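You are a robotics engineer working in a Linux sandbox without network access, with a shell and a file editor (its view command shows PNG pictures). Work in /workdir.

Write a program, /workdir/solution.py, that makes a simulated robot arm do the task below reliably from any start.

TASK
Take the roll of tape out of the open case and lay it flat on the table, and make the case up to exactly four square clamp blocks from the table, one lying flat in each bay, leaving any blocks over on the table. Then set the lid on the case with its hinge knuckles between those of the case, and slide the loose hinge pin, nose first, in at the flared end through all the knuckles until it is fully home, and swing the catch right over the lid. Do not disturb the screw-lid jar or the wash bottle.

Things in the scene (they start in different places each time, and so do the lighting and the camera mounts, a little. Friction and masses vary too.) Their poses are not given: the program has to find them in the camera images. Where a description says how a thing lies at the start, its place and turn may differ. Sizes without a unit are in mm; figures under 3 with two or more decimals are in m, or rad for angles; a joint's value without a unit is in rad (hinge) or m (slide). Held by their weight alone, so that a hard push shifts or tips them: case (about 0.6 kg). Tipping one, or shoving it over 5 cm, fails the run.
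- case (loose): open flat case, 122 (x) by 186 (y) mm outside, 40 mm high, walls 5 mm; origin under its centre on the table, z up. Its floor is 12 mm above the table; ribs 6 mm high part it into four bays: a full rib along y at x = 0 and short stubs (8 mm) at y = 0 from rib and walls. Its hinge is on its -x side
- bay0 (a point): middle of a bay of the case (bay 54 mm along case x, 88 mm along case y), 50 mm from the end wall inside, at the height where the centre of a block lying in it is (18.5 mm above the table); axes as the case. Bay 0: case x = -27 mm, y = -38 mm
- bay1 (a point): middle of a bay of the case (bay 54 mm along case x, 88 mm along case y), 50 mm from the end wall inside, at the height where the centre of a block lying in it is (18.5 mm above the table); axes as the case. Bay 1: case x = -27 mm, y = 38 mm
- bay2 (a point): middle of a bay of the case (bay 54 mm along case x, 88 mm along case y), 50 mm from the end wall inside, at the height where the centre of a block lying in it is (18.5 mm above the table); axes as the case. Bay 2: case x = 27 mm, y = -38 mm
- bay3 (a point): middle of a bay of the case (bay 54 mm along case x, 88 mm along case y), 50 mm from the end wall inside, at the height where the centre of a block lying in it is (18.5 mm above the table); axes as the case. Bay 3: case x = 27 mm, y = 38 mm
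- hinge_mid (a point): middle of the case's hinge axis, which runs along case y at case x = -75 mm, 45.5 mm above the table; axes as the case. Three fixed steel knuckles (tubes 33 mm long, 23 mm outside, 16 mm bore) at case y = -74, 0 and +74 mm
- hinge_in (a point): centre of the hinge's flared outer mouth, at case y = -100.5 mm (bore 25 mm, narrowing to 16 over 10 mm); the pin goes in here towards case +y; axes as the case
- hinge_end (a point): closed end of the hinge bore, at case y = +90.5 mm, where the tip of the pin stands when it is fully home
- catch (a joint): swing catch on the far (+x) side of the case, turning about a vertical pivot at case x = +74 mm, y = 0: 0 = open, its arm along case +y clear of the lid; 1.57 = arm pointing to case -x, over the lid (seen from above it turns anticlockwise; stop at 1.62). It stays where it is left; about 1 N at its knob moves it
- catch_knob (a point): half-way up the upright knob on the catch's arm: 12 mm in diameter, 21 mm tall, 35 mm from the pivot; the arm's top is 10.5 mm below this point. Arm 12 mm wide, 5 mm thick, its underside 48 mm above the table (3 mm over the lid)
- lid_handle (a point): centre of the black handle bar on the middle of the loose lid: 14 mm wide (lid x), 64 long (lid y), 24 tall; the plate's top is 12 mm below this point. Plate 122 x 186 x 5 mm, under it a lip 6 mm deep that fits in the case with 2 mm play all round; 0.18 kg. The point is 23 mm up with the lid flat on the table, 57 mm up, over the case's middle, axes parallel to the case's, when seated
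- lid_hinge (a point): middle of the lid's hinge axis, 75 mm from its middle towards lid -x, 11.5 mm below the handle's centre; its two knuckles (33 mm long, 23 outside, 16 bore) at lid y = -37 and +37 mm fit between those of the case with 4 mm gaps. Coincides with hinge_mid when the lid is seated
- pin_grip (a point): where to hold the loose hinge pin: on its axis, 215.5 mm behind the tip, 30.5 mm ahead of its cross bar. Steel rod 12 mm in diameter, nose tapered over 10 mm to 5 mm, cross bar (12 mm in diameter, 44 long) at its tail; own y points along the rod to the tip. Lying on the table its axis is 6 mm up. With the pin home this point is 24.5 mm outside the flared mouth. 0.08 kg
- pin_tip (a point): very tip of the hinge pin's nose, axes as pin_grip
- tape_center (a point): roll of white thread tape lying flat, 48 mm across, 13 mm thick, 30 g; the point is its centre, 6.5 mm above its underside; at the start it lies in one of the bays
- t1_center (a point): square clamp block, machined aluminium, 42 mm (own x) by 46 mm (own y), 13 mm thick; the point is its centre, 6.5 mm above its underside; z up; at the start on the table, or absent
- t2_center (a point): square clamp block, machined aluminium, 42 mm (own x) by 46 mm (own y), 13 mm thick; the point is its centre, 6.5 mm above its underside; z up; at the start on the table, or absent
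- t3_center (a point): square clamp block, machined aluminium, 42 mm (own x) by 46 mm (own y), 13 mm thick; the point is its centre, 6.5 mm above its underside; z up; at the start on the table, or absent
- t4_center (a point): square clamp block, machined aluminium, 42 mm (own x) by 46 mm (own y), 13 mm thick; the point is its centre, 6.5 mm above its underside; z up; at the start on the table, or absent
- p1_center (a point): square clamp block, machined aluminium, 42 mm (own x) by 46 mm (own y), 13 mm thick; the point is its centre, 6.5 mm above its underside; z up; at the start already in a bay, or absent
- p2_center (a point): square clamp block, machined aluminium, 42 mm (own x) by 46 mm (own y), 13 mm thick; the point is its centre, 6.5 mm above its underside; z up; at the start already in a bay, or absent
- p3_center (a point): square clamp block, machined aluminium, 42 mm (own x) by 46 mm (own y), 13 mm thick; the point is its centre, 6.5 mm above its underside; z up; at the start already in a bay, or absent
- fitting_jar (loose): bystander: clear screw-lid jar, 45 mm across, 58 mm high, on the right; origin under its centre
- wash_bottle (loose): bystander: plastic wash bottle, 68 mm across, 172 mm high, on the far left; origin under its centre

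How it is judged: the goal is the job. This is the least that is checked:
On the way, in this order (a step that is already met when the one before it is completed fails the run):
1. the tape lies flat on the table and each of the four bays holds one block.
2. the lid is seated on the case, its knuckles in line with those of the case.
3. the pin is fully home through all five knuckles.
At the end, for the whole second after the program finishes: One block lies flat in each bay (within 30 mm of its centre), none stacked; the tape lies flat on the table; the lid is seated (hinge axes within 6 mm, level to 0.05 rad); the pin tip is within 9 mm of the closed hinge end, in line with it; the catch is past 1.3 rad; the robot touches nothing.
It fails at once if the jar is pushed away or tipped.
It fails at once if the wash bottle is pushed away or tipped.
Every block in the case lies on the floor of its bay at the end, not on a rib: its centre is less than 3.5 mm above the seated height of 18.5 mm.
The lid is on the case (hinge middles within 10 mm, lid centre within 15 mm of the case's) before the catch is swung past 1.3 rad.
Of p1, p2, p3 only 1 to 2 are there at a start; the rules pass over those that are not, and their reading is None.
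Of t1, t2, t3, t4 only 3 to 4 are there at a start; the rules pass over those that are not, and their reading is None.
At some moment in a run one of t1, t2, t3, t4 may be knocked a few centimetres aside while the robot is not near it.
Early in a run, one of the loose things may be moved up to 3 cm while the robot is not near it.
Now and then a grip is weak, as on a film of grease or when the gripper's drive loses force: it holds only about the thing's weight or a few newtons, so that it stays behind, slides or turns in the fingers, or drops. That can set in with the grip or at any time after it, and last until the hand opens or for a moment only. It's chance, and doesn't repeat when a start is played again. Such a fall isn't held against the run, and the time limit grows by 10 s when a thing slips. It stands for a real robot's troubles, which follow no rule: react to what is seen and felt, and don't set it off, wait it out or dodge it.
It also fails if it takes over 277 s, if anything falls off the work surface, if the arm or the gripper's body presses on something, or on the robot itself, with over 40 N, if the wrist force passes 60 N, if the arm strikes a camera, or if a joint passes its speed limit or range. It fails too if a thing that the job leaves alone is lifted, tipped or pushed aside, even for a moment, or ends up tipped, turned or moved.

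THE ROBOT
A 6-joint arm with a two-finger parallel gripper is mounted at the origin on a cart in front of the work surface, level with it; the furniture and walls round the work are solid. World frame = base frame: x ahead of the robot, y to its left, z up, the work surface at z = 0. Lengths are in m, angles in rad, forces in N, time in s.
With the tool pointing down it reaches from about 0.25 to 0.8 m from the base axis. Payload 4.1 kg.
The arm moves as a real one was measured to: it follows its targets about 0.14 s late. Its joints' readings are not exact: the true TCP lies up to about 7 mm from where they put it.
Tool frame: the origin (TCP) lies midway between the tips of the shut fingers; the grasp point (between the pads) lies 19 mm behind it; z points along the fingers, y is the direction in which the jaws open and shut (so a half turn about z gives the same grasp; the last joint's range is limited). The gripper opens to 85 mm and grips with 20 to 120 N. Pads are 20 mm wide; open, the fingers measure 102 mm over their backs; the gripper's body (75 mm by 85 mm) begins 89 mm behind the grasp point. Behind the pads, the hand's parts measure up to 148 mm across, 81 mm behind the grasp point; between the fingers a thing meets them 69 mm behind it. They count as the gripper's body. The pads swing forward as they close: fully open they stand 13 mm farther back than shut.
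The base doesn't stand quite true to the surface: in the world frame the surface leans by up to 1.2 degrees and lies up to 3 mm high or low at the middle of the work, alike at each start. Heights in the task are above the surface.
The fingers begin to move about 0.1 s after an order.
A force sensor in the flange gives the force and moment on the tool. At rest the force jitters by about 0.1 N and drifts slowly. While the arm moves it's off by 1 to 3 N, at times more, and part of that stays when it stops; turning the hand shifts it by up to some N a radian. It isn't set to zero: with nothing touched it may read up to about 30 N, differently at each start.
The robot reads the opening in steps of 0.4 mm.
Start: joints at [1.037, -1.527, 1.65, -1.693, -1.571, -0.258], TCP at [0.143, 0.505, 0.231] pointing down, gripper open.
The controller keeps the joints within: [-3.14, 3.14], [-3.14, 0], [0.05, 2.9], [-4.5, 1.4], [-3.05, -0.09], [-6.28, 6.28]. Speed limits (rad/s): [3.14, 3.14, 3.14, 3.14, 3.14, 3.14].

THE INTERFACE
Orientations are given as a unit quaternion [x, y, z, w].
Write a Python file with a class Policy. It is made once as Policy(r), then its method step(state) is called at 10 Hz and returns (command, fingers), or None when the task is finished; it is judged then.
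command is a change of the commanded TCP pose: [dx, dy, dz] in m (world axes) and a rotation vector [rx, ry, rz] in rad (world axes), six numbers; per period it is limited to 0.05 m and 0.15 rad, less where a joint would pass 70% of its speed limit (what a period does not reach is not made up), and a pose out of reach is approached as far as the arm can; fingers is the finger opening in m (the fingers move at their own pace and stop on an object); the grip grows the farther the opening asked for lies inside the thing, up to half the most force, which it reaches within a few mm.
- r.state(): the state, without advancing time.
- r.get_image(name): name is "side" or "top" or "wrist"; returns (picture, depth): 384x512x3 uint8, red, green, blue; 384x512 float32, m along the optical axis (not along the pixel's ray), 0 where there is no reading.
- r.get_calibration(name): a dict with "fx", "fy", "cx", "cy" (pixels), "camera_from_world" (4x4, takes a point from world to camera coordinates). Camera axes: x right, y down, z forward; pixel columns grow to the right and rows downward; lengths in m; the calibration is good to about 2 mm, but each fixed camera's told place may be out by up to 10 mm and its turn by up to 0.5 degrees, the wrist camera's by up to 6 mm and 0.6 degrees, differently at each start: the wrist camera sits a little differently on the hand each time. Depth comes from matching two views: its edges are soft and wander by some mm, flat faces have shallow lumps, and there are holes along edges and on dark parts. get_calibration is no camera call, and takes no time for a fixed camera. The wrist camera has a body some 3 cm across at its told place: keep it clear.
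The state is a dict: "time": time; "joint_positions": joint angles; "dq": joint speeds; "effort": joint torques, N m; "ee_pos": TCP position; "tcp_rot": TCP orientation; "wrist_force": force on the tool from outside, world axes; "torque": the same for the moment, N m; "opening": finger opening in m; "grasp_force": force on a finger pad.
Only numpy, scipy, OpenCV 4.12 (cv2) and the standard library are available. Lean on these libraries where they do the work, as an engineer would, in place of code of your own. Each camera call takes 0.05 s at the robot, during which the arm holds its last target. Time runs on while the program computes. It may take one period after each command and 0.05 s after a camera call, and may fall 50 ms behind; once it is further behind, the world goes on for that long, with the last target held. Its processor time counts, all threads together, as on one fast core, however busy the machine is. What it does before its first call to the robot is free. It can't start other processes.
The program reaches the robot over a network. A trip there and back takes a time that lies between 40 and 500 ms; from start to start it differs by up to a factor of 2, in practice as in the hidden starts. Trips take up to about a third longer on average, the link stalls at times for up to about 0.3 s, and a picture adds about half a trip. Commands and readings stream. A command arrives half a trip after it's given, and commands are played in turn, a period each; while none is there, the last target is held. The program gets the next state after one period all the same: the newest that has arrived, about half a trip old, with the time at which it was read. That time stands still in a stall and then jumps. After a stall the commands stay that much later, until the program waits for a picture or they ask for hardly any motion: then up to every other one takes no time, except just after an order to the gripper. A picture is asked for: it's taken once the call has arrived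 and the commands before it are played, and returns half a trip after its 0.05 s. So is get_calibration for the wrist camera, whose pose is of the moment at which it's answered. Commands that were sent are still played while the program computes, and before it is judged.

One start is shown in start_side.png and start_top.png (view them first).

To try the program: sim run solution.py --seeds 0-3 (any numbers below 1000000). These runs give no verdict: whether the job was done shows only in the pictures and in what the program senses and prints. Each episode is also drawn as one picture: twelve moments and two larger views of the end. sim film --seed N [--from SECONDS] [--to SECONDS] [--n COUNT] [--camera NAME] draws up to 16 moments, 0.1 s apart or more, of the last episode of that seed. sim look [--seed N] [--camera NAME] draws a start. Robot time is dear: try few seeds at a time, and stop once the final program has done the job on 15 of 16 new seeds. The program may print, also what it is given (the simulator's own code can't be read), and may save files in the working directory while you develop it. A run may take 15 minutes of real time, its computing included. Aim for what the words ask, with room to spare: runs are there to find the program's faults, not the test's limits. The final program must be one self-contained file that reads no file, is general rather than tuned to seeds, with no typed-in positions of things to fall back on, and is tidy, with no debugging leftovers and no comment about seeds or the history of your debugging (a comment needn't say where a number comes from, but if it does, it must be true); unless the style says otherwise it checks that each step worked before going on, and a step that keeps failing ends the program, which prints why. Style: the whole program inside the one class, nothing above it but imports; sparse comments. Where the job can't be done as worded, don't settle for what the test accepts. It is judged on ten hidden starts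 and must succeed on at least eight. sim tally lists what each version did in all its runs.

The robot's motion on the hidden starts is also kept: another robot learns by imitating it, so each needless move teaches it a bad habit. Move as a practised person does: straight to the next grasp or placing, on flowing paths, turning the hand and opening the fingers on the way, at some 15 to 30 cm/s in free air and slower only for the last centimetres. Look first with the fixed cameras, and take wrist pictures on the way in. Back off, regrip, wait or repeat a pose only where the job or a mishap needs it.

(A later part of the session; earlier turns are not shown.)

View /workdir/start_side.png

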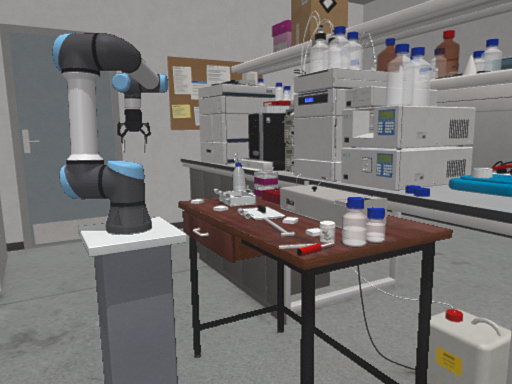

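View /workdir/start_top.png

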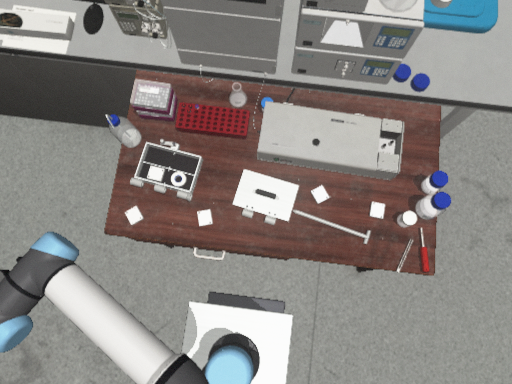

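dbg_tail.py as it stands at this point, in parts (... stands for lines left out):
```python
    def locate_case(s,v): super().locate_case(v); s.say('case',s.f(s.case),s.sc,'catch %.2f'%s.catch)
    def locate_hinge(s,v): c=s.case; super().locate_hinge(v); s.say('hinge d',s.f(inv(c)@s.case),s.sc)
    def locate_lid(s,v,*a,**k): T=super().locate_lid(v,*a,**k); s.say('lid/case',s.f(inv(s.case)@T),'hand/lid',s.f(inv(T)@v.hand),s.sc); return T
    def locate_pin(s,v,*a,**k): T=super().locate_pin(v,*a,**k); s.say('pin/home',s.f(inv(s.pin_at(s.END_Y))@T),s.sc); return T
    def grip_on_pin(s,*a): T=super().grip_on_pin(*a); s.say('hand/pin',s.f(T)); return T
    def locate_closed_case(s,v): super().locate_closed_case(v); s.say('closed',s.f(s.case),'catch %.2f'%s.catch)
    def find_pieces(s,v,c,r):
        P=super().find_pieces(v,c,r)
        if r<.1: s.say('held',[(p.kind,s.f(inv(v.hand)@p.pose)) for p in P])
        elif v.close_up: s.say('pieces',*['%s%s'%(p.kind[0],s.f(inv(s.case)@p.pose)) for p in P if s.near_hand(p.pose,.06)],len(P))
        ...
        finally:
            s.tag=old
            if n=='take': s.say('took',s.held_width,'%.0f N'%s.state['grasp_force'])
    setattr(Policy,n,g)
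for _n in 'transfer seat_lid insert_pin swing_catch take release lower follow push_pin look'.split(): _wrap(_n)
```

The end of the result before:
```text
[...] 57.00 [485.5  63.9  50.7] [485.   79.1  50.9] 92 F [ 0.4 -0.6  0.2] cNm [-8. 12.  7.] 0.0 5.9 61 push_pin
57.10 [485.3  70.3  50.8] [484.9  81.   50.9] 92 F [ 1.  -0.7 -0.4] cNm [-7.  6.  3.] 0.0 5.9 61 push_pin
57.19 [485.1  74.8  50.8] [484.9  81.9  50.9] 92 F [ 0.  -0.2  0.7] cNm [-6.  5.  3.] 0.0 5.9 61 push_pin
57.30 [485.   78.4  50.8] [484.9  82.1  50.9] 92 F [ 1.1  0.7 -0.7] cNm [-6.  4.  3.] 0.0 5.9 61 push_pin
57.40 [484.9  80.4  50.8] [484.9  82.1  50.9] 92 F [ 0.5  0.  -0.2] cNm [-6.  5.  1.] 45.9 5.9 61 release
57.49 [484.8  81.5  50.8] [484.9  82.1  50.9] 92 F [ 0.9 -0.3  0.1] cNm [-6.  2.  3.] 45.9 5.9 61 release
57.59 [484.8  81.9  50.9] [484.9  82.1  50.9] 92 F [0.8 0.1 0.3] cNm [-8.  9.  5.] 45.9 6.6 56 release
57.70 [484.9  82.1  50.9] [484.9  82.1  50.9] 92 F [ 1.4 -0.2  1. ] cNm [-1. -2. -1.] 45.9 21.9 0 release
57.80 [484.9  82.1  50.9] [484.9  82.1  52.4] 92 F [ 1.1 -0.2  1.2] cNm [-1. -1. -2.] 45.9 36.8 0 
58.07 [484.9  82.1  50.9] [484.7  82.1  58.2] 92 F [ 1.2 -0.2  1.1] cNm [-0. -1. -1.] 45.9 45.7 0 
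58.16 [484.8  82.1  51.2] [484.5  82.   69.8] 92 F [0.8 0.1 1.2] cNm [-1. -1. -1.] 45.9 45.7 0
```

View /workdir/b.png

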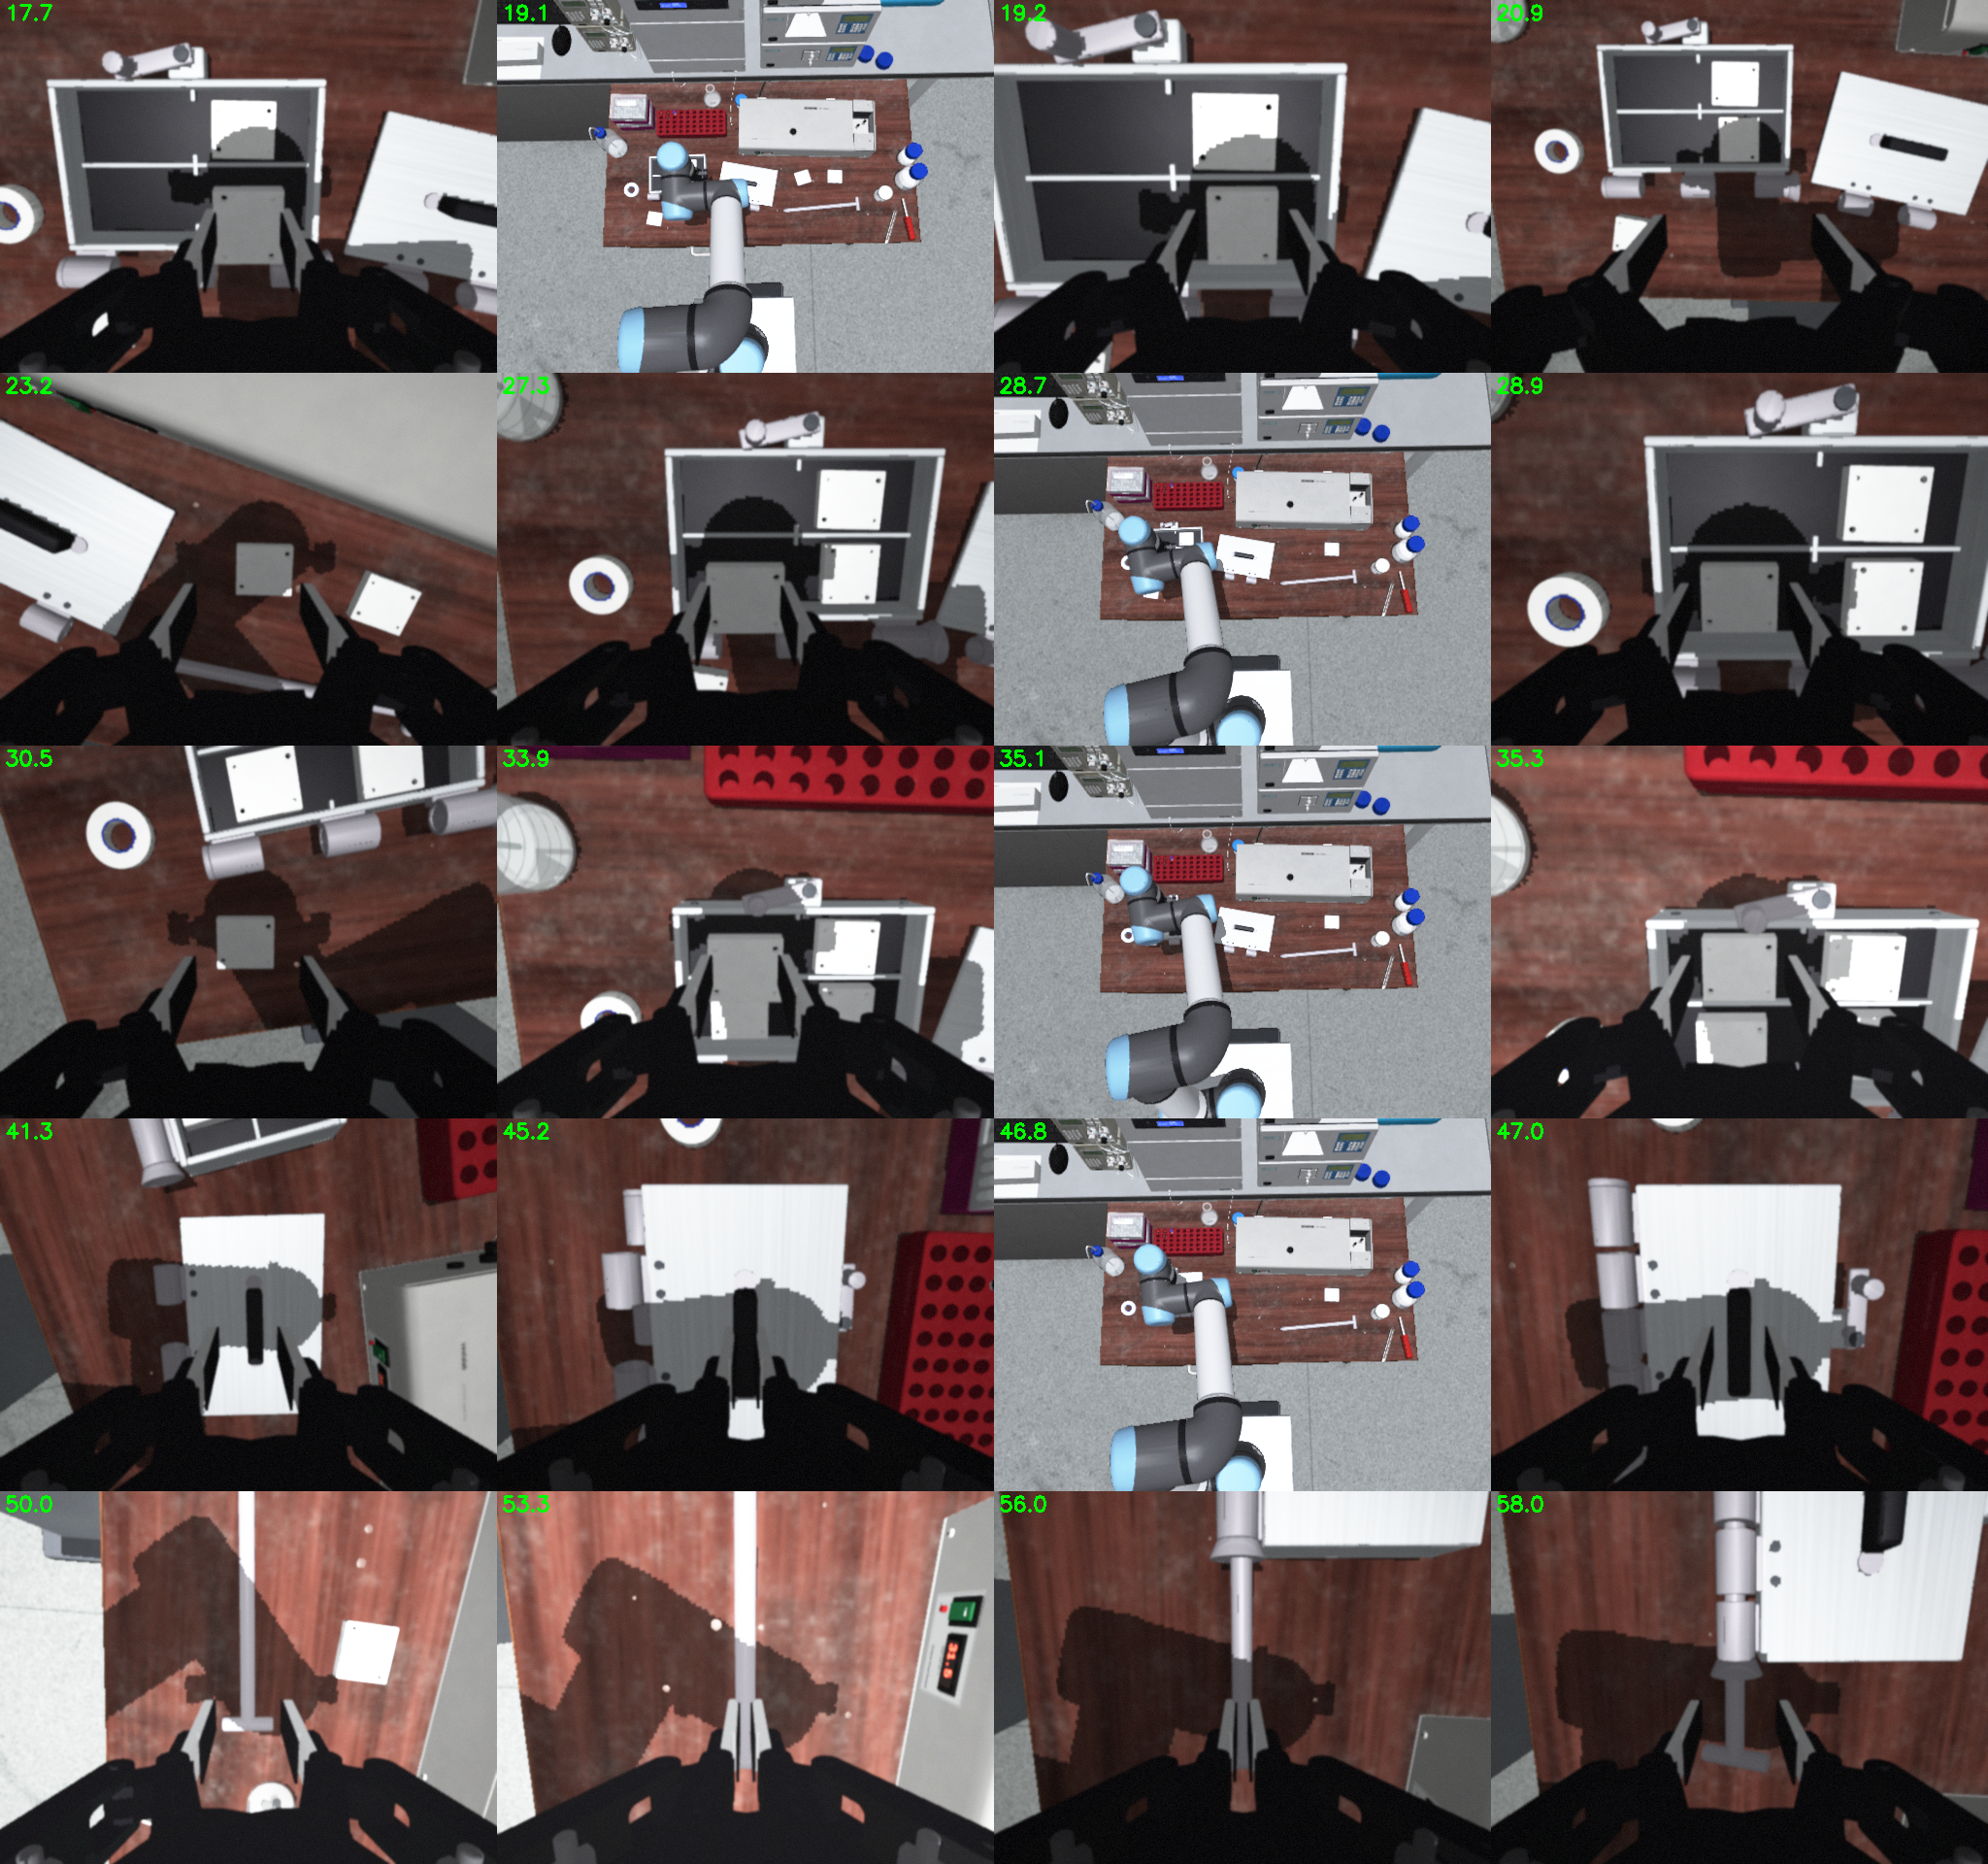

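```bash
cd /workdir; cat > rp.py <<'E'
import sys,time,numpy as np,cv2
from lg import load
from solution import Policy
from numpy.linalg import inv,norm
import pickle,glob
from off import draw,drawall
CAL=pickle.load(open(glob.glob('/workdir/data/cap_*')[0],'rb'))
class Fk:
    def __init__(s,st): s.st=st
    def state(s): return s.st
def views(seed,a=0,b=999):
    for x in load(seed):
        if x[0]=='pic' and a<=x[5]['state']['time']<=b:
            p=Policy(Fk(CAL['st']));p.__dict__.update(x[5])
            for n in ('top','wrist'):
                c=CAL[n][2];lens=np.array([[c["fx"],0,c["cx"]],[0,c["fy"],c["cy"]],[0,0,1]]);r,cc=np.mgrid[:384,:512].astype('f')
                p.lenses[n]=lens,cv2.transform(cv2.merge([cc,r,np.ones_like(r)]),inv(lens))
            v=p.make_view(*x[1:5]);v.im=x[2];yield p,v
def at(seed,t): return list(views(seed,t-.07,t+.07))[-1]
def F(p,T): return np.r_[T[:3,3]*1e3,np.degrees(p.coordinates(T,0)[3:])]
def panel(p,v,lo=-.005,hi=.06):
    h=cv2.applyColorMap(np.clip((v.height-lo)/(hi-lo)*255,0,255).astype(np.uint8),cv2.COLORMAP_TURBO)
    m=np.dstack([v.open*80+p.flat_faces(v,v.table[:3,3],1)*170,v.light*200,v.wood*200]).astype(np.uint8)
    return np.hstack([drawall(p,v,v.im,1),h,m])
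E
cat > t.py <<'E'
from rp import *
o=[]
for t in (11.6,23.2,30.5,58.0):
    p,v=at(3,t);p.pieces=p.find_pieces(v,v.table[:3,3],.7);print(F(p,p.laid_on(v.table,v.hand)),[(q.score,q.height,F(p,q.pose)) for q in p.pieces]);o.append(panel(p,v,-.005,.015 if t<50 else .06))
cv2.imwrite('a.png',np.vstack(o))
E
python3 t.py
```

View /workdir/a.png

```text
[508.5 369.   11.3   0.4  -1.5   2.4] [(0.8838229179382324, np.float64(0.013016064322661863), array([507.8, 368.8,  24.3,   0.4,  -1.3,  -0.1]))]
[ 536.2 -191.9    6.1   -0.1   -1.1   18. ] [(0.920318603515625, np.float64(0.012884816374926856), array([ 539.9, -204.7,   19.1,   -0.2,   -1. ,   16.5])), (0.8482185006141663, np.float64(0.012967389706997073), array([ 541.9, -311.6,   19.4,   -0.1,   -0.9,   -2.1]))]
[410.9 286.4   8.6   0.4  -1.5  -8.5] [(0.7354342341423035, np.float64(0.024950366695954785), array([523.7, 257.2,  36.2,   0.4,  -1.3,   2.9])), (0.8536108136177063, np.float64(0.012915212985794244), array([411.4, 288.1,  21.5,   0.9,  -1.4,  81.4])), (0.9410023093223572, np.float64(0.013109816611991062), array([506.9, 369.2,  24.7,   0.5,  -1.1,   0.1]))]
[485.9  82.2   7.5   0.2  -1.3  92. ] []
```

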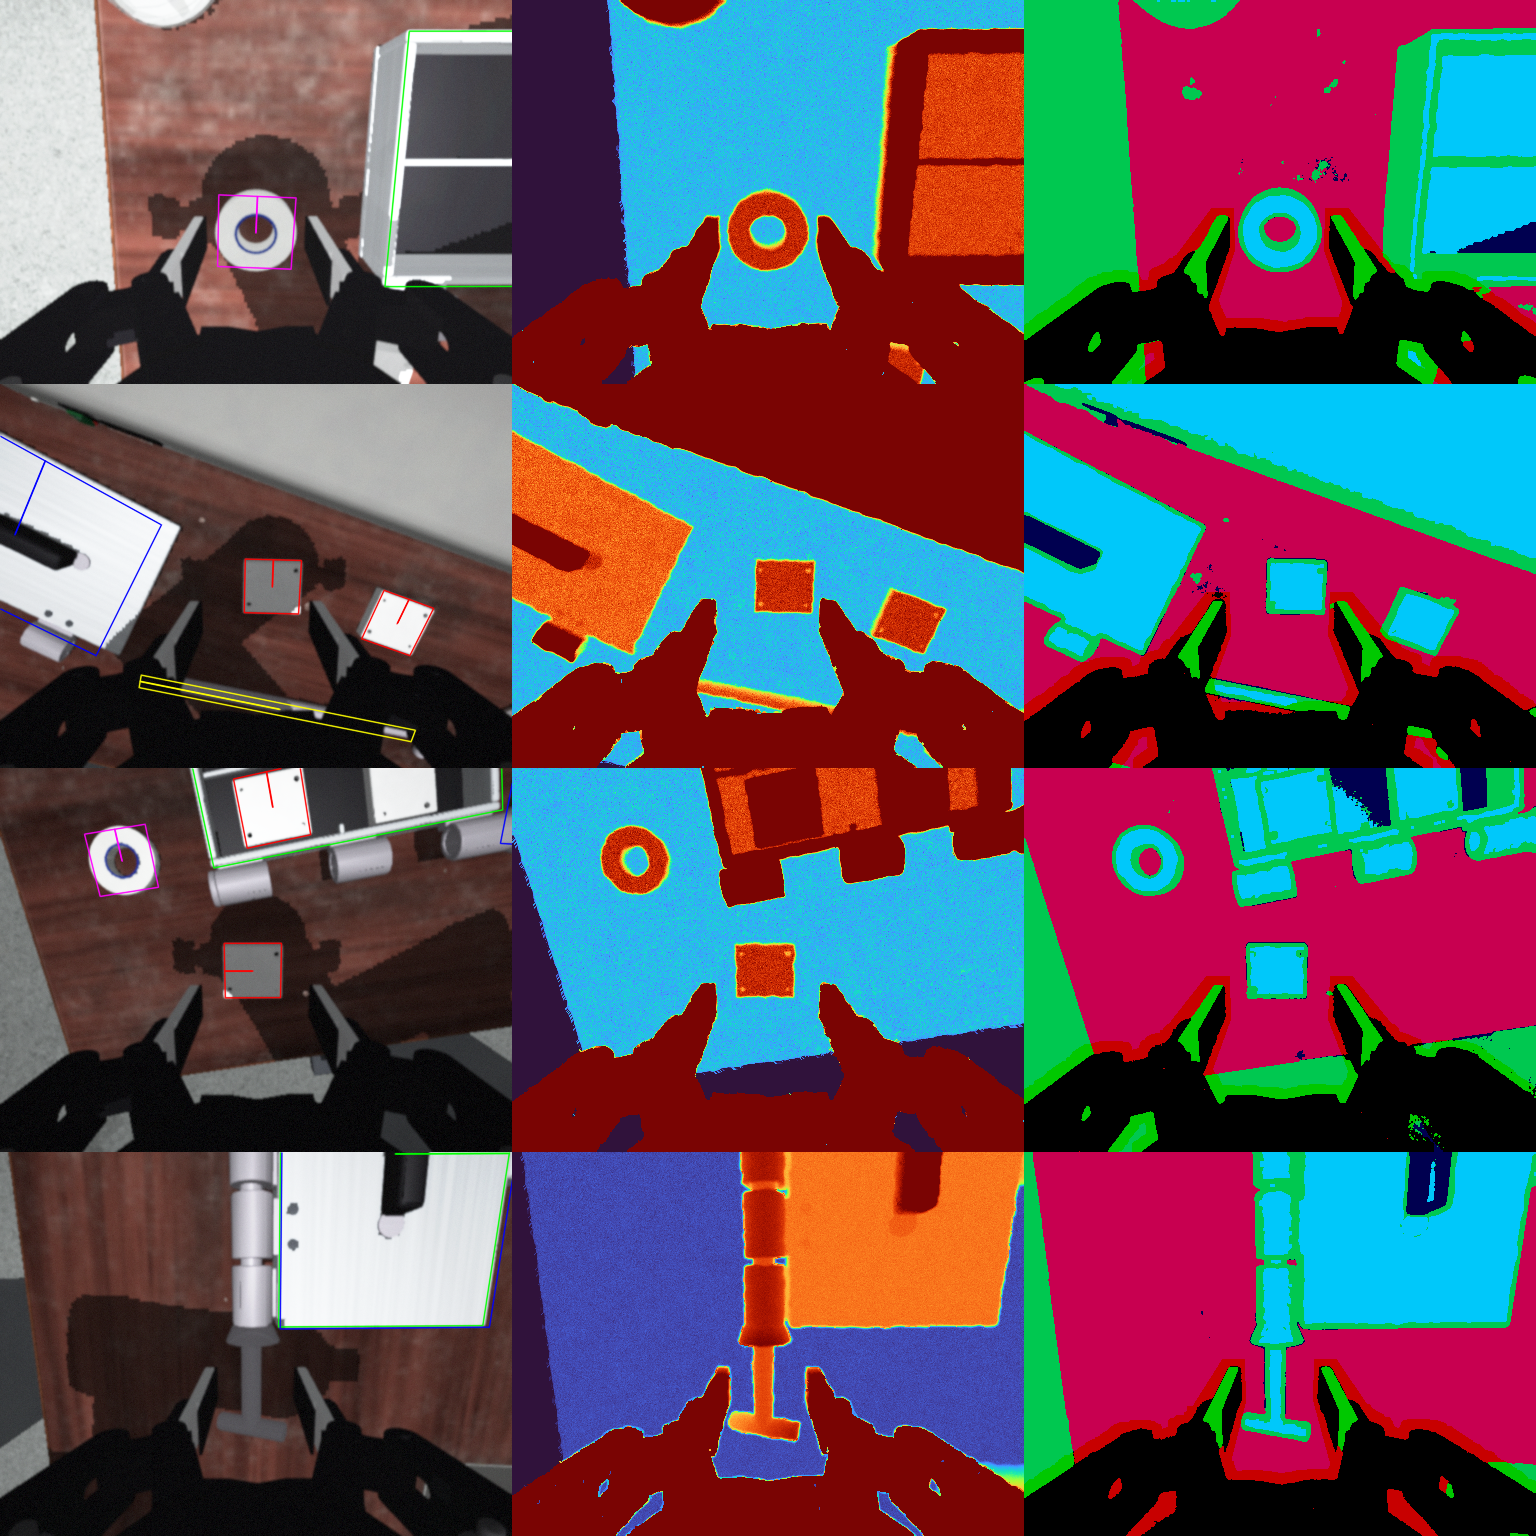

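```bash
cd /workdir; cat > e3.py <<'E'
from ed import *
func('fill_case','''
    def fill_case(self):
        if all(p.kind != "tape" for p in self.pieces):
            yield from self.inspect_case()
        for _ in range(10):
            empty = set(range(4)) - {self.bay_of(p) for p in self.pieces}
            strays = [p for p in self.pieces if self.bay_of(p) is None and not self.on_table(p)]
            spares = [p for p in self.pieces if p.kind == "block" and self.on_table(p)]
            self.lost_at = self.case
            if all(p.kind != "tape" for p in self.pieces):
                raise self.Mishap("the tape is not in sight")
            if not strays and not empty:
                return
            if not strays and not spares:
                raise self.Mishap("no spare block is in sight")
            if not strays and not any(self.bay_is_clear(i) for i in empty):
                raise self.Mishap("something unknown lies in a bay")
            yield from self.transfer(min(strays or spares, key=self.effort))
        raise self.Mishap("the pieces do not stay where they are put")
''')
func('transfer','''
    def transfer(self, piece):
        if not piece.close_up or self.state["time"] - piece.seen > 1 or not self.near_hand(piece.pose, 0.1):
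            piece = yield from self.approach(piece)
            if self.bay_of(piece) is not None or (piece.kind == "tape" and self.on_table(piece)):
                return
        _, grip, opening = self.best_grip(piece)
        self.obstacles = self.obstacles[~self.part_of(piece, 0.003)]
        self.pieces = [p for p in self.pieces if p is not piece]
        yield from self.take(grip, opening, 0.044)
        yield from self.deliver(piece.kind, inv(grip) @ piece.pose)

    def approach(self, piece):
        _, grip, opening = self.best_grip(piece, doubt=0.02)
        yield from self.travel(grip @ self.pose(z=0.07), opening=opening)
        view = yield from self.look()
        self.note_obstacles(view)
        self.pieces = [p for p in self.pieces if p is not piece]
        found = [p for p in self.note_pieces(view) if p.kind == piece.kind and self.near_hand(p.pose, 0.11)]
        if not found:
            self.lost_at = piece.pose
            raise self.Mishap(f"the {piece.kind} is no longer where it was")
        return min(found, key=lambda p: norm(p.pose[:2, 3] - piece.pose[:2, 3]))

    def deliver(self, kind, held):
        """Lays a block in the nearest empty bay, and anything else on the table."""
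        empty = set(range(4)) - {self.bay_of(p) for p in self.pieces}
        bays = [self.pose(*self.BAYS[i], self.FLOOR, side) for i in empty for side in (0, np.pi)
                if kind == "block" and self.bay_is_clear(i)]
        bay = min(bays, default=None,
                  key=lambda b: norm((self.case @ b)[:3, 3] - self.target[:3]) + self.turn_to(self.case @ b))
        place = self.case @ bay if bays else self.free_spot()
        yield from self.travel(place @ self.pose(z=0.058 if bays else 0.04), load=[(-0.002, -0.025, 0.025, 0.025)])

        view = yield from self.look()
        for seen in self.find_pieces(view, view.hand[:3, 3], 0.036, held=True):
            held = inv(view.hand) @ seen.pose
        if bays:
            self.locate_case(view)
        place = self.case @ bay if bays else self.laid_on(view.table, place)
        x, _, z = (held @ self.pose(z=-self.THICK / 2))[:3, 3]
        droop = 0.023 * max(norm(held[:2, 2]) - 0.03, 0)
        yield from self.lower(place @ self.pose(-x, 0, self.THICK / 2 - z + droop + 0.001))
        yield from self.release(0.016, glance=bool(bays))
        view = yield from self.look()
        self.note_obstacles(view)
        if not any(self.near_hand(p.pose, 0.03) for p in self.note_pieces(view)):
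            raise self.Mishap(f"the {kind} is not where it was put")
''')
func('part_of','''
    def part_of(self, piece, doubt):
        local = self.apply(inv(piece.pose), self.obstacles[:, :3])
        return (np.abs(local[:, :2]).max(1) < 0.026 + doubt) & (local[:, 2] < 0.002 + doubt)
''')
func('find_pieces_again','''
    def find_pieces_again(self):
        if self.holding:
            yield from self.put_back()
        view = yield from self.look_down_on(self.lost_at)
        if self.near_hand(self.case, 0.13):
            self.locate_case(view)
        self.note_pieces(view)
        kinds = [p.kind for p in self.pieces]
        if "tape" not in kinds or kinds.count("block") < 4:
            self.note_pieces((yield from self.stand_back()))
''')
func('insert_pin','''
    def insert_pin(self):
        grip = self.pose(self.PIN_GRIP, 0, -0.0038)
        yield from self.travel(self.pin @ grip @ self.pose(-0.02, 0, 0.07), opening=0.045)
        view = yield from self.look()
        self.lost_at = self.pin @ grip
        self.pin = self.locate_pin(view, self.pin)
        self.note_obstacles(view)
        self.forget(self.pin, (-0.14, -0.03), (0.14, 0.03), 0.015)
        yield from self.take(self.pin @ grip, 0.03, 0.012)
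        if self.pin_shortfall() is None:
            yield from self.carry_pin(self.pin_at(self.MOUTH_Y - 0.012) @ grip)
            grip = self.grip_on_pin(self.picture("wrist"))
            yield from self.push_pin(grip, [(self.MOUTH_Y - 0.008, self.SLOW), (self.MOUTH_Y + 0.028, 0.045)])
            grip = self.grip_on_pin(self.picture("wrist"))
        yield from self.push_pin(grip, [(self.END_Y - 0.008, 0.1), (self.END_Y, 0.03)])
        yield from self.release(0.04)
        view = yield from self.look()
        self.locate_closed_case(view)
        self.pin = self.locate_pin(view, view.hand @ inv(grip))
        shortfall = self.pin_shortfall()
        if shortfall is None or shortfall > 0.005:
            raise self.Mishap("the pin is not home")
''')
func('push_pin','''
    def push_pin(self, grip, stops):
        tip_y = (inv(self.case) @ self.commanded() @ inv(grip))[1, 3] + self.PIN_HALF
        legs = [(self.pin_at(y) @ grip, speed) for y, speed in [(tip_y, self.SLOW)] + stops]
        yield from self.glide(legs, feel=0.6 * self.BUMP)
''')
func('find_pin_again','''
    def find_pin_again(self):
        if self.holding:
            tip_y = (inv(self.case) @ self.commanded() @ self.pose(self.PIN_HALF - self.PIN_GRIP))[1, 3]
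            clear = self.commanded() @ self.pose(-max(tip_y - self.MOUTH_Y + 0.025, 0))
            under = self.obstacles[norm(self.obstacles[:, :2] - clear[:2, 3], axis=1) < 0.05, 3]
            down = self.laid_on(self.table, clear) @ self.pose(z=under.max(initial=0) + 0.006)
            yield from self.glide([(clear, self.BRISK), (down, self.SLOW)], feel=self.BUMP)
            yield from self.release(0.02)
        middle = self.lost_at @ self.pose(-self.PIN_GRIP)
        view = yield from self.look_down_on(middle)
        if self.near_hand(self.case, 0.22):
            self.locate_closed_case(view)
        try:
            self.pin = self.locate_pin(view, middle, anywhere=True)
        except self.Mishap:
            self.pin = self.spot((yield from self.stand_back()), "pin")
''')
func('close_catch','''
    def close_catch(self):
        yield from self.swing_catch(1.57)
        yield from self.glide([(self.commanded() @ self.pose(z=0.06), self.BRISK)])
''')
func('check_hold','''
    def check_hold(self, firm):
        if not self.holding:
            return
        if self.state["opening"] < self.fingers + 0.002:
            self.holding = False
            raise self.Mishap("it slipped out of the fingers")
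        self.lost_at = self.hand_pose(self.state)
        if firm and self.state["grasp_force"] < self.SLACK:
            raise self.Mishap("the grip has gone slack")
''')
func('release','''
    def release(self, by, glance=False):
        self.holding = False
        self.fingers = min(max(self.held_width + by, self.state["opening"] + 0.006), 0.085)
        yield from self.pause(1)
        if glance:
            # While the fingers open, the top camera catches up with whatever has been moved.
            view = self.picture("top")
            self.note_obstacles(view)
            self.note_pieces(view)
        for _ in range(15):
            if self.state["opening"] > self.fingers - by / 2 and self.state["grasp_force"] < 1:
                break
            yield from self.pause(1)
''')
func('put_down','''
    def put_back(self, load=()):
        yield from self.travel(self.taken_at @ self.pose(z=0.06), load=load)
        yield from self.lower(self.taken_at @ self.pose(z=0.008))
        yield from self.release(0.016)
''')
func('glance','')
func('locate_pin','''
    def locate_pin(self, view, guess, anywhere=False):
        lodged = self.lodged_pin(view)
        if lodged is not None:
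            return lodged
        evidence = self.evidence(view, view.light & (view.height > 0.002))
        on_case = self.project(view, self.apply(self.case @ self.pose(-0.013, -0.004, self.HINGE_Z),
                                                self.box_edges(0.076, 0.098)[:, 0]))
        cv2.fillConvexPoly(evidence, np.round(on_case).astype(np.int32), 0)
        guess = self.laid_on(view.table, guess) @ self.pose(z=0.02) if anywhere else guess
        _, pose = self.match(view, evidence, guess, "pin", self.fan(np.pi if anywhere else 0.5, 0.05),
                             0.12 if anywhere else 0.06, 0.004)
        line = self.rod_line(view, pose, -0.11, 0.11, evidence)
        local = inv(view.table) @ line
        if abs(local[2, 0]) < 0.025 and local[2, 3] < 0.009:
            line = self.laid_on(view.table, line) @ self.pose(z=self.PIN_RADIUS)
        score, pose = self.match(view, evidence, line, "pin", self.fan(0.02, 0.02), (0.04, 0.008), 0.002)
        bar = self.pose(-self.PIN_HALF, yaw=np.pi / 2)
        arms = self.project(view, self.apply(pose @ bar, np.outer((-0.014, -0.011, 0.011, 0.014), (1, 0, 0))))
        if score < 0.45 or self.sample(evidence, arms).sum() <= 0:
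            raise self.Mishap("the pin is not where it should be")
        edges = np.vstack([self.rod_edges(view, pose, -0.112, 0.11, self.PIN_RADIUS),
                           self.apply(bar, self.rod_edges(view, pose @ bar, -0.02, 0.02, self.PIN_RADIUS))])
        return self.fit_edges(view, pose, edges, (4, 3))

    def lodged_pin(self, view):
        """The pin's pose from how far it sticks out of the hinge, or None if it is not seen to."""
        outward = self.case @ self.pose(self.HINGE_X, self.MOUTH_Y - 0.105, self.HINGE_Z, -np.pi / 2)
        evidence = self.evidence(view, view.light & (view.height > 0.02))
        strip = self.rectify(view, evidence, outward, (0.1, 0.02), 0.001)
        end = np.argmin(strip[20] > 0)
        if not 40 < end < 180 or strip[20, end + 3] > -0.4 or strip[:, end + 18].max() > 0:
            return None
        # A cross bar that has rolled upright looks further off than it is.
        ridge = self.rectify(view, view.height, outward, (0.1, 0), 0.001)[0, end - 14:end].max()
        x, _, z = (inv(outward) @ view.camera)[:3, 3]
        tail = end * 0.001 - 0.1005
        tail -= (tail - x) / z * max(ridge - self.HINGE_Z - self.PIN_RADIUS, 0)
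        return self.pin_at(self.MOUTH_Y - 0.105 - tail + self.PIN_RADIUS + 2 * self.PIN_HALF)
''')
func('fit_piece','''
    def fit_piece(self, view, points, held):
        points = points[::1 + len(points) // 400]
        plane = self.fit_plane(points)
        height = (inv(view.table) @ plane)[2, 3]
        lowest = self.FLOOR + 0.007 if self.in_case(plane) else 0.0119 if view.close_up else 0.005
        highest = 0.075 if norm(plane[:2, 3] - self.case[:2, 3]) < 0.12 and view.close_up else 0.04
        narrow = np.linalg.eigvalsh(np.cov(points.T))[1] < 0.0048 ** 2
        if narrow or plane[2, 2] < 0.6 or not (held or lowest < height < highest):
            return None
        if view.close_up:
            off = cv2.transform(view.points, inv(plane)[2:3])
            evidence = self.evidence(view, view.light & (off > -0.005), off > 0.006)
        elif self.in_case(plane):
            return None
        else:
            plane[:3, :3] = view.table[:3, :3]
            evidence = self.evidence(view, view.light)
        share = 0.45 if self.near_hand(plane, 0.03) else 0.8
        score, pose, kind = max(((*self.match(view, evidence, plane, kind, turns, 0.03, 0.002, share), kind)
                                 for kind, turns in (("block", np.arange(10) * np.pi / 20), ("tape", [0]))),
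                                key=lambda option: option[0])
        if score < 0.68:
            return None
        if view.close_up and kind == "block":
            pose = self.fit_edges(view, pose, self.box_edges(0.022, 0.022), (5, 4), slack=3)
        elif view.close_up:
            angles = np.linspace(0, 2 * np.pi, 25)
            rim = 0.024 * np.c_[np.cos(angles), np.sin(angles), 0 * angles]
            pose = self.fit_edges(view, pose, np.stack([rim[:-1], rim[1:]], 1), (4, 3))
        local = inv(view.table) @ pose
        return SimpleNamespace(kind=kind, pose=pose, height=local[2, 3], level=norm(local[:2, 2]) < 0.075, score=score,
                               doubt=0.0025 if view.close_up else 0.007, close_up=view.close_up,
                               seen=self.state["time"])
''')
edit(('''        if all(p.close_up for p in self.pieces if self.in_case(p.pose)) and self.lost_at is not None:
            return
''',''),
('        "jar": [(1, 23)],\n',''),('[(1, -21, 21, -23, 23)]','[(1, -22, 22, -22, 22)]'),
('return [p for p in pieces if p.kind != "jar"]','return pieces'),
('def find_pieces(self, view, centre, radius):','def find_pieces(self, view, centre, radius, held=False):'),
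('((view.height < 0.075) | (radius < 0.1))','((view.height < 0.075) | held)'),
('self.fit_piece(view, points) if','self.fit_piece(view, points, held) if'),
('def best_grip(self, piece):','def best_grip(self, piece, doubt=0.003):'),
('others = self.obstacles[~self.part_of(piece)]','others = self.obstacles[~self.part_of(piece, doubt)]'),
('self.best_grip(piece)[0]','self.best_grip(piece, doubt=0.02)[0]'),
('        self.held_width = None\n        self.lenses','        self.holding, self.held_width = False, 0.0\n        self.lenses'),
('        self.lost_at = None\n','        self.taken_at = self.lost_at = None\n'),
('        self.note_obstacles(self.overview)\n','        self.lost_at = self.case\n        self.note_obstacles(self.overview)\n'),
('    BUMP = 12.0\n','    BUMP, SLACK = 12.0, 15.0\n'),
('        self.lost_at = grip\n','        self.taken_at = self.lost_at = grip\n'),
('if still and self.state["grasp_force"] > 0:','if still and (self.state["grasp_force"] > 0 or self.state["opening"] < width - 0.009):'),
('''        closed = self.state["opening"]
''','''        closed = self.held_width = self.state["opening"]
'''),('        self.held_width = closed\n','        self.holding = True\n'),
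('def glide(self, legs, feel=None, opening=None):','def glide(self, legs, feel=None, opening=None, firm=False):'),('self.check_hold()','self.check_hold(firm)'),
('def follow(self, path, opening=None, load=()):','def follow(self, path, opening=None, load=(), firm=False):'),('self.glide(legs, opening=opening)','self.glide(legs, opening=opening, firm=firm)'),
('load=[(-0.003, -0.037, 0.19, 0.006)])','load=[(-0.003, -0.037, 0.19, 0.006)], firm=True)'),
('''                heavy_part = rod[:, :6].reshape(-1, 2)
                pixels = self.project(self.overview, np.c_[heavy_part, np.full(len(heavy_part), start[2])])
''','''                below = np.insert(rod.reshape(-1, 2), 2, start[2], axis=1)
                pixels = self.project(self.overview, below)
'''),
('or y < self.MOUTH_Y + 0.03:','or y < self.MOUTH_Y:'),
('''        if self.held_width:
            yield from self.put_down(self.lid @ self.pose(z=0.012))''','''        if self.holding:
            yield from self.put_back(self.LID_LOAD)'''),
('''        load = [(-0.017, -0.093, 0.093, 0.087)]
        above = self.pose(z=self.KNOB_TOP + self.LID_DEPTH)
        yield from self.travel(self.case @ above @ grip, load=load)''','''        yield from self.travel(self.case @ self.pose(z=self.LID_TOP + 0.034) @ grip, load=self.LID_LOAD)'''),
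('((0.034, self.SLOW), (0.009','((0.032, self.SLOW), (0.009'),
('    FLIP =','    LID_LOAD = [(-0.017, -0.093, 0.093, 0.087)]\n    FLIP ='),
('''        yield from self.release(0.022)
        self.glance()
''','''        yield from self.release(0.022, glance=True)
'''),
('''        self.lid = self.locate_lid(view, self.lid)
        if self.lid_is_seated''','''        self.lost_at = self.lid
        self.lid = self.locate_lid(view, self.lid)
        if self.lid_is_seated'''),
('''        yield from self.release(0.018)
        yield from self.glide([(self.commanded() @ self.pose(z=0.05), self.BRISK)])
        self.catch = 0.0
''','''        yield from self.release(0.024)
        self.locate_catch((yield from self.look()))
        if abs(self.catch - angle) > 0.12:
            raise self.Mishap(f"the catch stands at {self.catch:.2f} rad")
'''),
('view.light = ~view.wood & (view.grey > 50)','view.light = ~view.wood & (view.grey > 0.55 * shade)'),
('2.1 * np.median(view.grey[view.wood]))','2.1 * shade)'),
('        view.height[depth == 0] = 0\n','        view.height[depth == 0] = 0\n        shade = np.median(np.append(view.grey[::5, ::5][view.wood[::5, ::5]], 60))\n'),
('def match(self, view, evidence, guess, name, turns, reach, cell):\n        """Score (1 for a perfect, whole outline) and pose of the best match in the guess\'s plane."""','def match(self, view, evidence, guess, name, turns, reach, cell, share=0.25):\n        """Best match in the guess\'s plane: its score (1 if perfect with `share` of it in view) and pose."""'),
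('options.append((score, place, turn))\n        score, place, turn = max(options)\n        return score * (cell / 0.001) ** 2, guess','''window = image[place[1]:, place[0]:][:len(template), :len(template)]
            options.append((score, np.abs(window * template).sum(), place, turn))
        score, possible, place, turn = max(options)
        score /= max(possible, share * (0.001 / cell) ** 2)
        return score, guess'''),
('if score < 0.2:\n            raise self.Mishap("the case','if score < 0.45:\n            raise self.Mishap("the case'),
('if score > 0.2 and','if score > 0.6 and'),('if best[0] < 0.2:','if best[0] < 0.55:'),
('''        if np.count_nonzero(good) < 15:
            return None''','''        if np.count_nonzero(good) < 15:
            raise self.Mishap("the pin's rod is not in sight")'''),
('if pose is None or abs((inv(view.hand)','if abs((inv(view.hand)'),
)
E
python3 e3.py; sed -i 's/def find_pieces(s,v,c,r):/def find_pieces(s,v,c,r,held=False):/; s/find_pieces(v,c,r)/find_pieces(v,c,r,held)/; s/    setattr(Policy,n,g)/    g.__name__=n; setattr(Policy,n,g)/; s/'"'%s%s'%(p.kind\[0\],"'/'"'%s%.2f%s'%(p.kind[0],p.score,"'/' dbg_tail.py
cat >> dbg_tail.py <<'E'
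def _lc(s,v):
    c=s.catch; _Base.locate_catch(s,v)
    if abs(c-s.catch)>.05: s.say('catch now %.2f'%s.catch)
Policy.locate_catch=_lc
E
./go.sh 3 1
```

```text
seed 3: ran (57.11 s, 0.39 s of it while the program computed)
  peaks (forces smoothed over 0.04 s; joint_speed as a share of its limit): {'wrist_N': 16.92, 'joint_speed': 0.49}
  printed:
    2.9 catch now 0.24
    2.9 case [555.  211.2  11.    0.3  -1.4   2.4] 0.77 catch 0.24
    2.9 pieces t0.95[-25.7  35.5  25.1   0.2   0.   -2.7] 2
    4.7 took 0.042228 61 N
    6.4 held [('tape', ([ 1.4, -0.2,  3.5, -0.8, -0.9, -1.3]))]
    7.6 pieces t0.96[-30.9 169.8  13.7   0.1   0.5  -2.5] 1
    9.3 pieces b0.95[-140.2   83.2   13.8    0.2   -0.    78.9] 3
    10.8 took 0.041446000000000004 61 N
    12.4 held [('block', ([ 0.1, -0.1, 10.2, -0.3, -0. ,  0. ]))]
    12.4 case [554.8 211.5  11.    0.3  -1.5   2.2] 0.73 catch 0.23
    13.7 pieces b0.76[-28.6  40.9  24.6   0.1   0.1   0.2] 3
    15.5 pieces b0.93[-142.5  -52.4   12.9    0.1    0.2   13.4] 2
    17.0 took 0.041446000000000004 60 N
    18.5 held [('block', ([ 0.2,  0.3, 10.2, -0.3, -0.2,  0. ]))]
    18.5 case [554.3 210.4  10.2   0.2  -1.4   2.3] 0.74 catch 0.23
    19.9 pieces b0.86[ 26.6 -37.1  24.8  -0.2  -0.   -1.2] b0.74[-28.5 -41.1  24.7   0.2  -0.1   0. ] 3
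    22.3 pieces b0.95[ -30.8 -414.1   10.8   -0.3    0.4   14.3] 2
    23.8 took 0.041446000000000004 62 N
    26.6 held [('block', ([ 0.9, -0. , 10.3, -0. ,  0.4, -0.1]))]
    26.6 case [555.5 210.7  10.9   0.3  -1.5   2.3] 0.69 catch 0.23
    27.9 pieces b0.90[28.2 40.9 24.5 -0.1  0.1 -0. ] 2
    30.2 took 0.005865 61 N
    31.3 catch now -0.01
    33.7 lid/case [ -41.5 -229.     9.5   -0.1    0.3  -12.5] hand/lid [-4.8 13.5 85.  -0.1  0.6 88.5] 0.94
    35.2 took 0.009775 62 N
    37.6 lid/case [-0.4 -0.6 79.4 -0.   0.  -0. ] hand/lid [ 0.1  0.2  6.7  0.   0.  90. ] 0.93
    37.6 hinge d [ 0.8 -1.  -0.   0.   0.1  0.1] 0.94
    39.2 lid/case [-0.2  0.1 44.4  0.1  0.   0.1] hand/lid [ 0.3  0.1  8.  -0.   0.  90. ] 0.71
    39.2 hinge d [-0.2  0.2 -0.5 -0.   0.   0. ] 0.8
    42.2 pin/home [-432.7   63.   -41.3    0.6    0.4    2.8] 0.99
    43.7 took 0.005865 62 N
    45.4 hand/pin [-92.5   0.1  -3.1  -0.   -0.2  -0.1]
    46.8 hand/pin [-92.5  -0.   -3.7  -0.   -1.1  -0.6]
    49.7 lid/case [-1.3  0.4 44.  -0.1  0.2  0.3] hand/lid [ -74.3 -124.9   -2.7    1.2   -0.2   89. ] 0.68
    49.7 closed [554.6 210.3   9.3   0.2  -1.3   2.7] catch -0.01
    49.7 pin/home [ 0.5 -0.  -0.  -0.   0.  -0. ] 0.68
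    51.5 lid/case [ 2.9 -1.  45.8  0.2 -0.1 -0.1] hand/lid [71.1 35.9 53.8 -0.2  0.1 89.4] 0.64
    51.5 catch now 0.05
    51.5 closed [557.6 209.6  10.3   0.4  -1.4   2.5] catch 0.05
    52.8 took 0.006256 61 N
    54.9 catch now 1.57
    Done: four blocks in, tape out, lid seated, pin home, catch closed.
seed 3 drawn, picture: /workdir/pics/film_23_3.png
1 run
seed 1: ran (63.1 s, 0.37 s of it while the program computed)
  peaks (forces smoothed over 0.04 s; joint_speed as a share of its limit): {'wrist_N': 15.92, 'joint_speed': 0.51}
  printed:
    3.1 catch now 0.26
    3.1 case [567.8 228.1  11.7   0.2  -1.5   9.9] 0.73 catch 0.26
    3.1 pieces b0.84[-26.4  35.   24.9   0.3   0.1  -0.3] 3
    5.1 took 0.041837 62 N
    7.0 held [('tape', ([ 0.4, -0.2,  9.8,  0.1,  0.1, -8.4]))]
    8.2 pieces t0.97[-30.2 169.9  14.    0.2  -0.2  -9.9] 2
    10.3 pieces b0.90[-116.9  100.3   14.2    0.1    0.1   22.1] 4
    12.8 took 0.041446000000000004 61 N
    14.7 held [('block', ([ 0.7, -0.1, 10.1,  0.2, -0.2,  0.5]))]
    14.7 case [568.1 228.4  11.8   0.3  -1.5   9.8] 0.75 catch 0.26
    16.0 pieces b0.86[25.  41.  24.3  0.1 -0.1 -0.4] 1
    17.9 pieces b0.95[-151.   -17.8   13.    -0.1   -0.3   19.3] 2
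    19.4 took 0.041446000000000004 61 N
    21.0 held [('block', ([-0.6,  0.2, 10.1,  0.1, -0.3, -0.7]))]
    21.0 case [566.9 227.5  10.8   0.2  -1.5   9.9] 0.68 catch 0.26
    22.4 pieces b0.78[-28.7 -41.   24.6  -0.    0.   -0.2] 3
    25.1 pieces b0.94[-211.  -427.1   11.1   -0.1    0.5   16.7] 1
    26.6 took 0.041446000000000004 61 N
    29.4 held [('block', ([-0.8,  0.3, 10. ,  0.1,  0.1, -1.1]))]
    29.4 case [567.1 226.4  10.5   0.2  -1.5  10. ] 0.76 catch 0.23
    30.7 pieces b0.89[ 29.2 -41.   24.7  -0.1  -0.2  -0.1] 2
    33.2 took 0.006256 61 N
    34.3 catch now -0.02
    36.9 lid/case [-165.  -186.    10.8    0.1    0.2 -177.4] hand/lid [ -0.8 -15.4  82.1  -0.8  -0.3 -90.3] 0.95
    38.4 took 0.009775 61 N
    42.3 lid/case [-0.4  0.  78.7  0.   0.1 -0.1] hand/lid [  0.1  -0.1   6.9  -0.   -0.1 -90. ] 0.92
    42.3 hinge d [ 2.2  1.6  1.2  0.   0.2 -0.7] 0.93
    43.9 lid/case [-0.6  0.  44.2  0.   0.   0.1] hand/lid [  0.7  -0.1   8.4  -0.1  -0.1 -90.1] 0.69
    43.9 hinge d [-0.2  0.4 -0.7  0.   0.   0.1] 0.81
    46.1 pin/home [-462.9   80.9  -41.2    0.4    0.3  168.6] 0.99
    47.8 took 0.005865 62 N
    51.2 hand/pin [-92.5   0.   -2.6   0.   -0.2   0.1]
    52.7 hand/pin [-92.5  -0.1  -2.8  -0.   -0.8  -0.5]
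    55.6 lid/case [-0.9 -1.6 44.1  0.1 -0.1 -0.6] hand/lid [ -72.7 -124.2   -1.2    0.7    0.1   90.1] 0.61
    55.6 closed [568.4 227.5  10.2   0.3  -1.4   8.8] catch -0.02
    55.6 pin/home [-0.5  0.   0.  -0.  -0.   0. ] 0.61
    57.4 lid/case [ 1.9  0.5 45.6  0.1 -0.1  0.5] hand/lid [72.6 33.5 54.1 -0.1  0.1 88.5] 0.62
    57.4 catch now 0.07
    57.4 closed [570.6 228.8  11.    0.4  -1.5   9.3] catch 0.07
    58.8 took 0.006256 61 N
    60.9 catch now 1.56
    Done: four blocks in, tape out, lid seated, pin home, catch closed.
seed 1 drawn, picture: /workdir/pics/film_24_1.png
1 run
```

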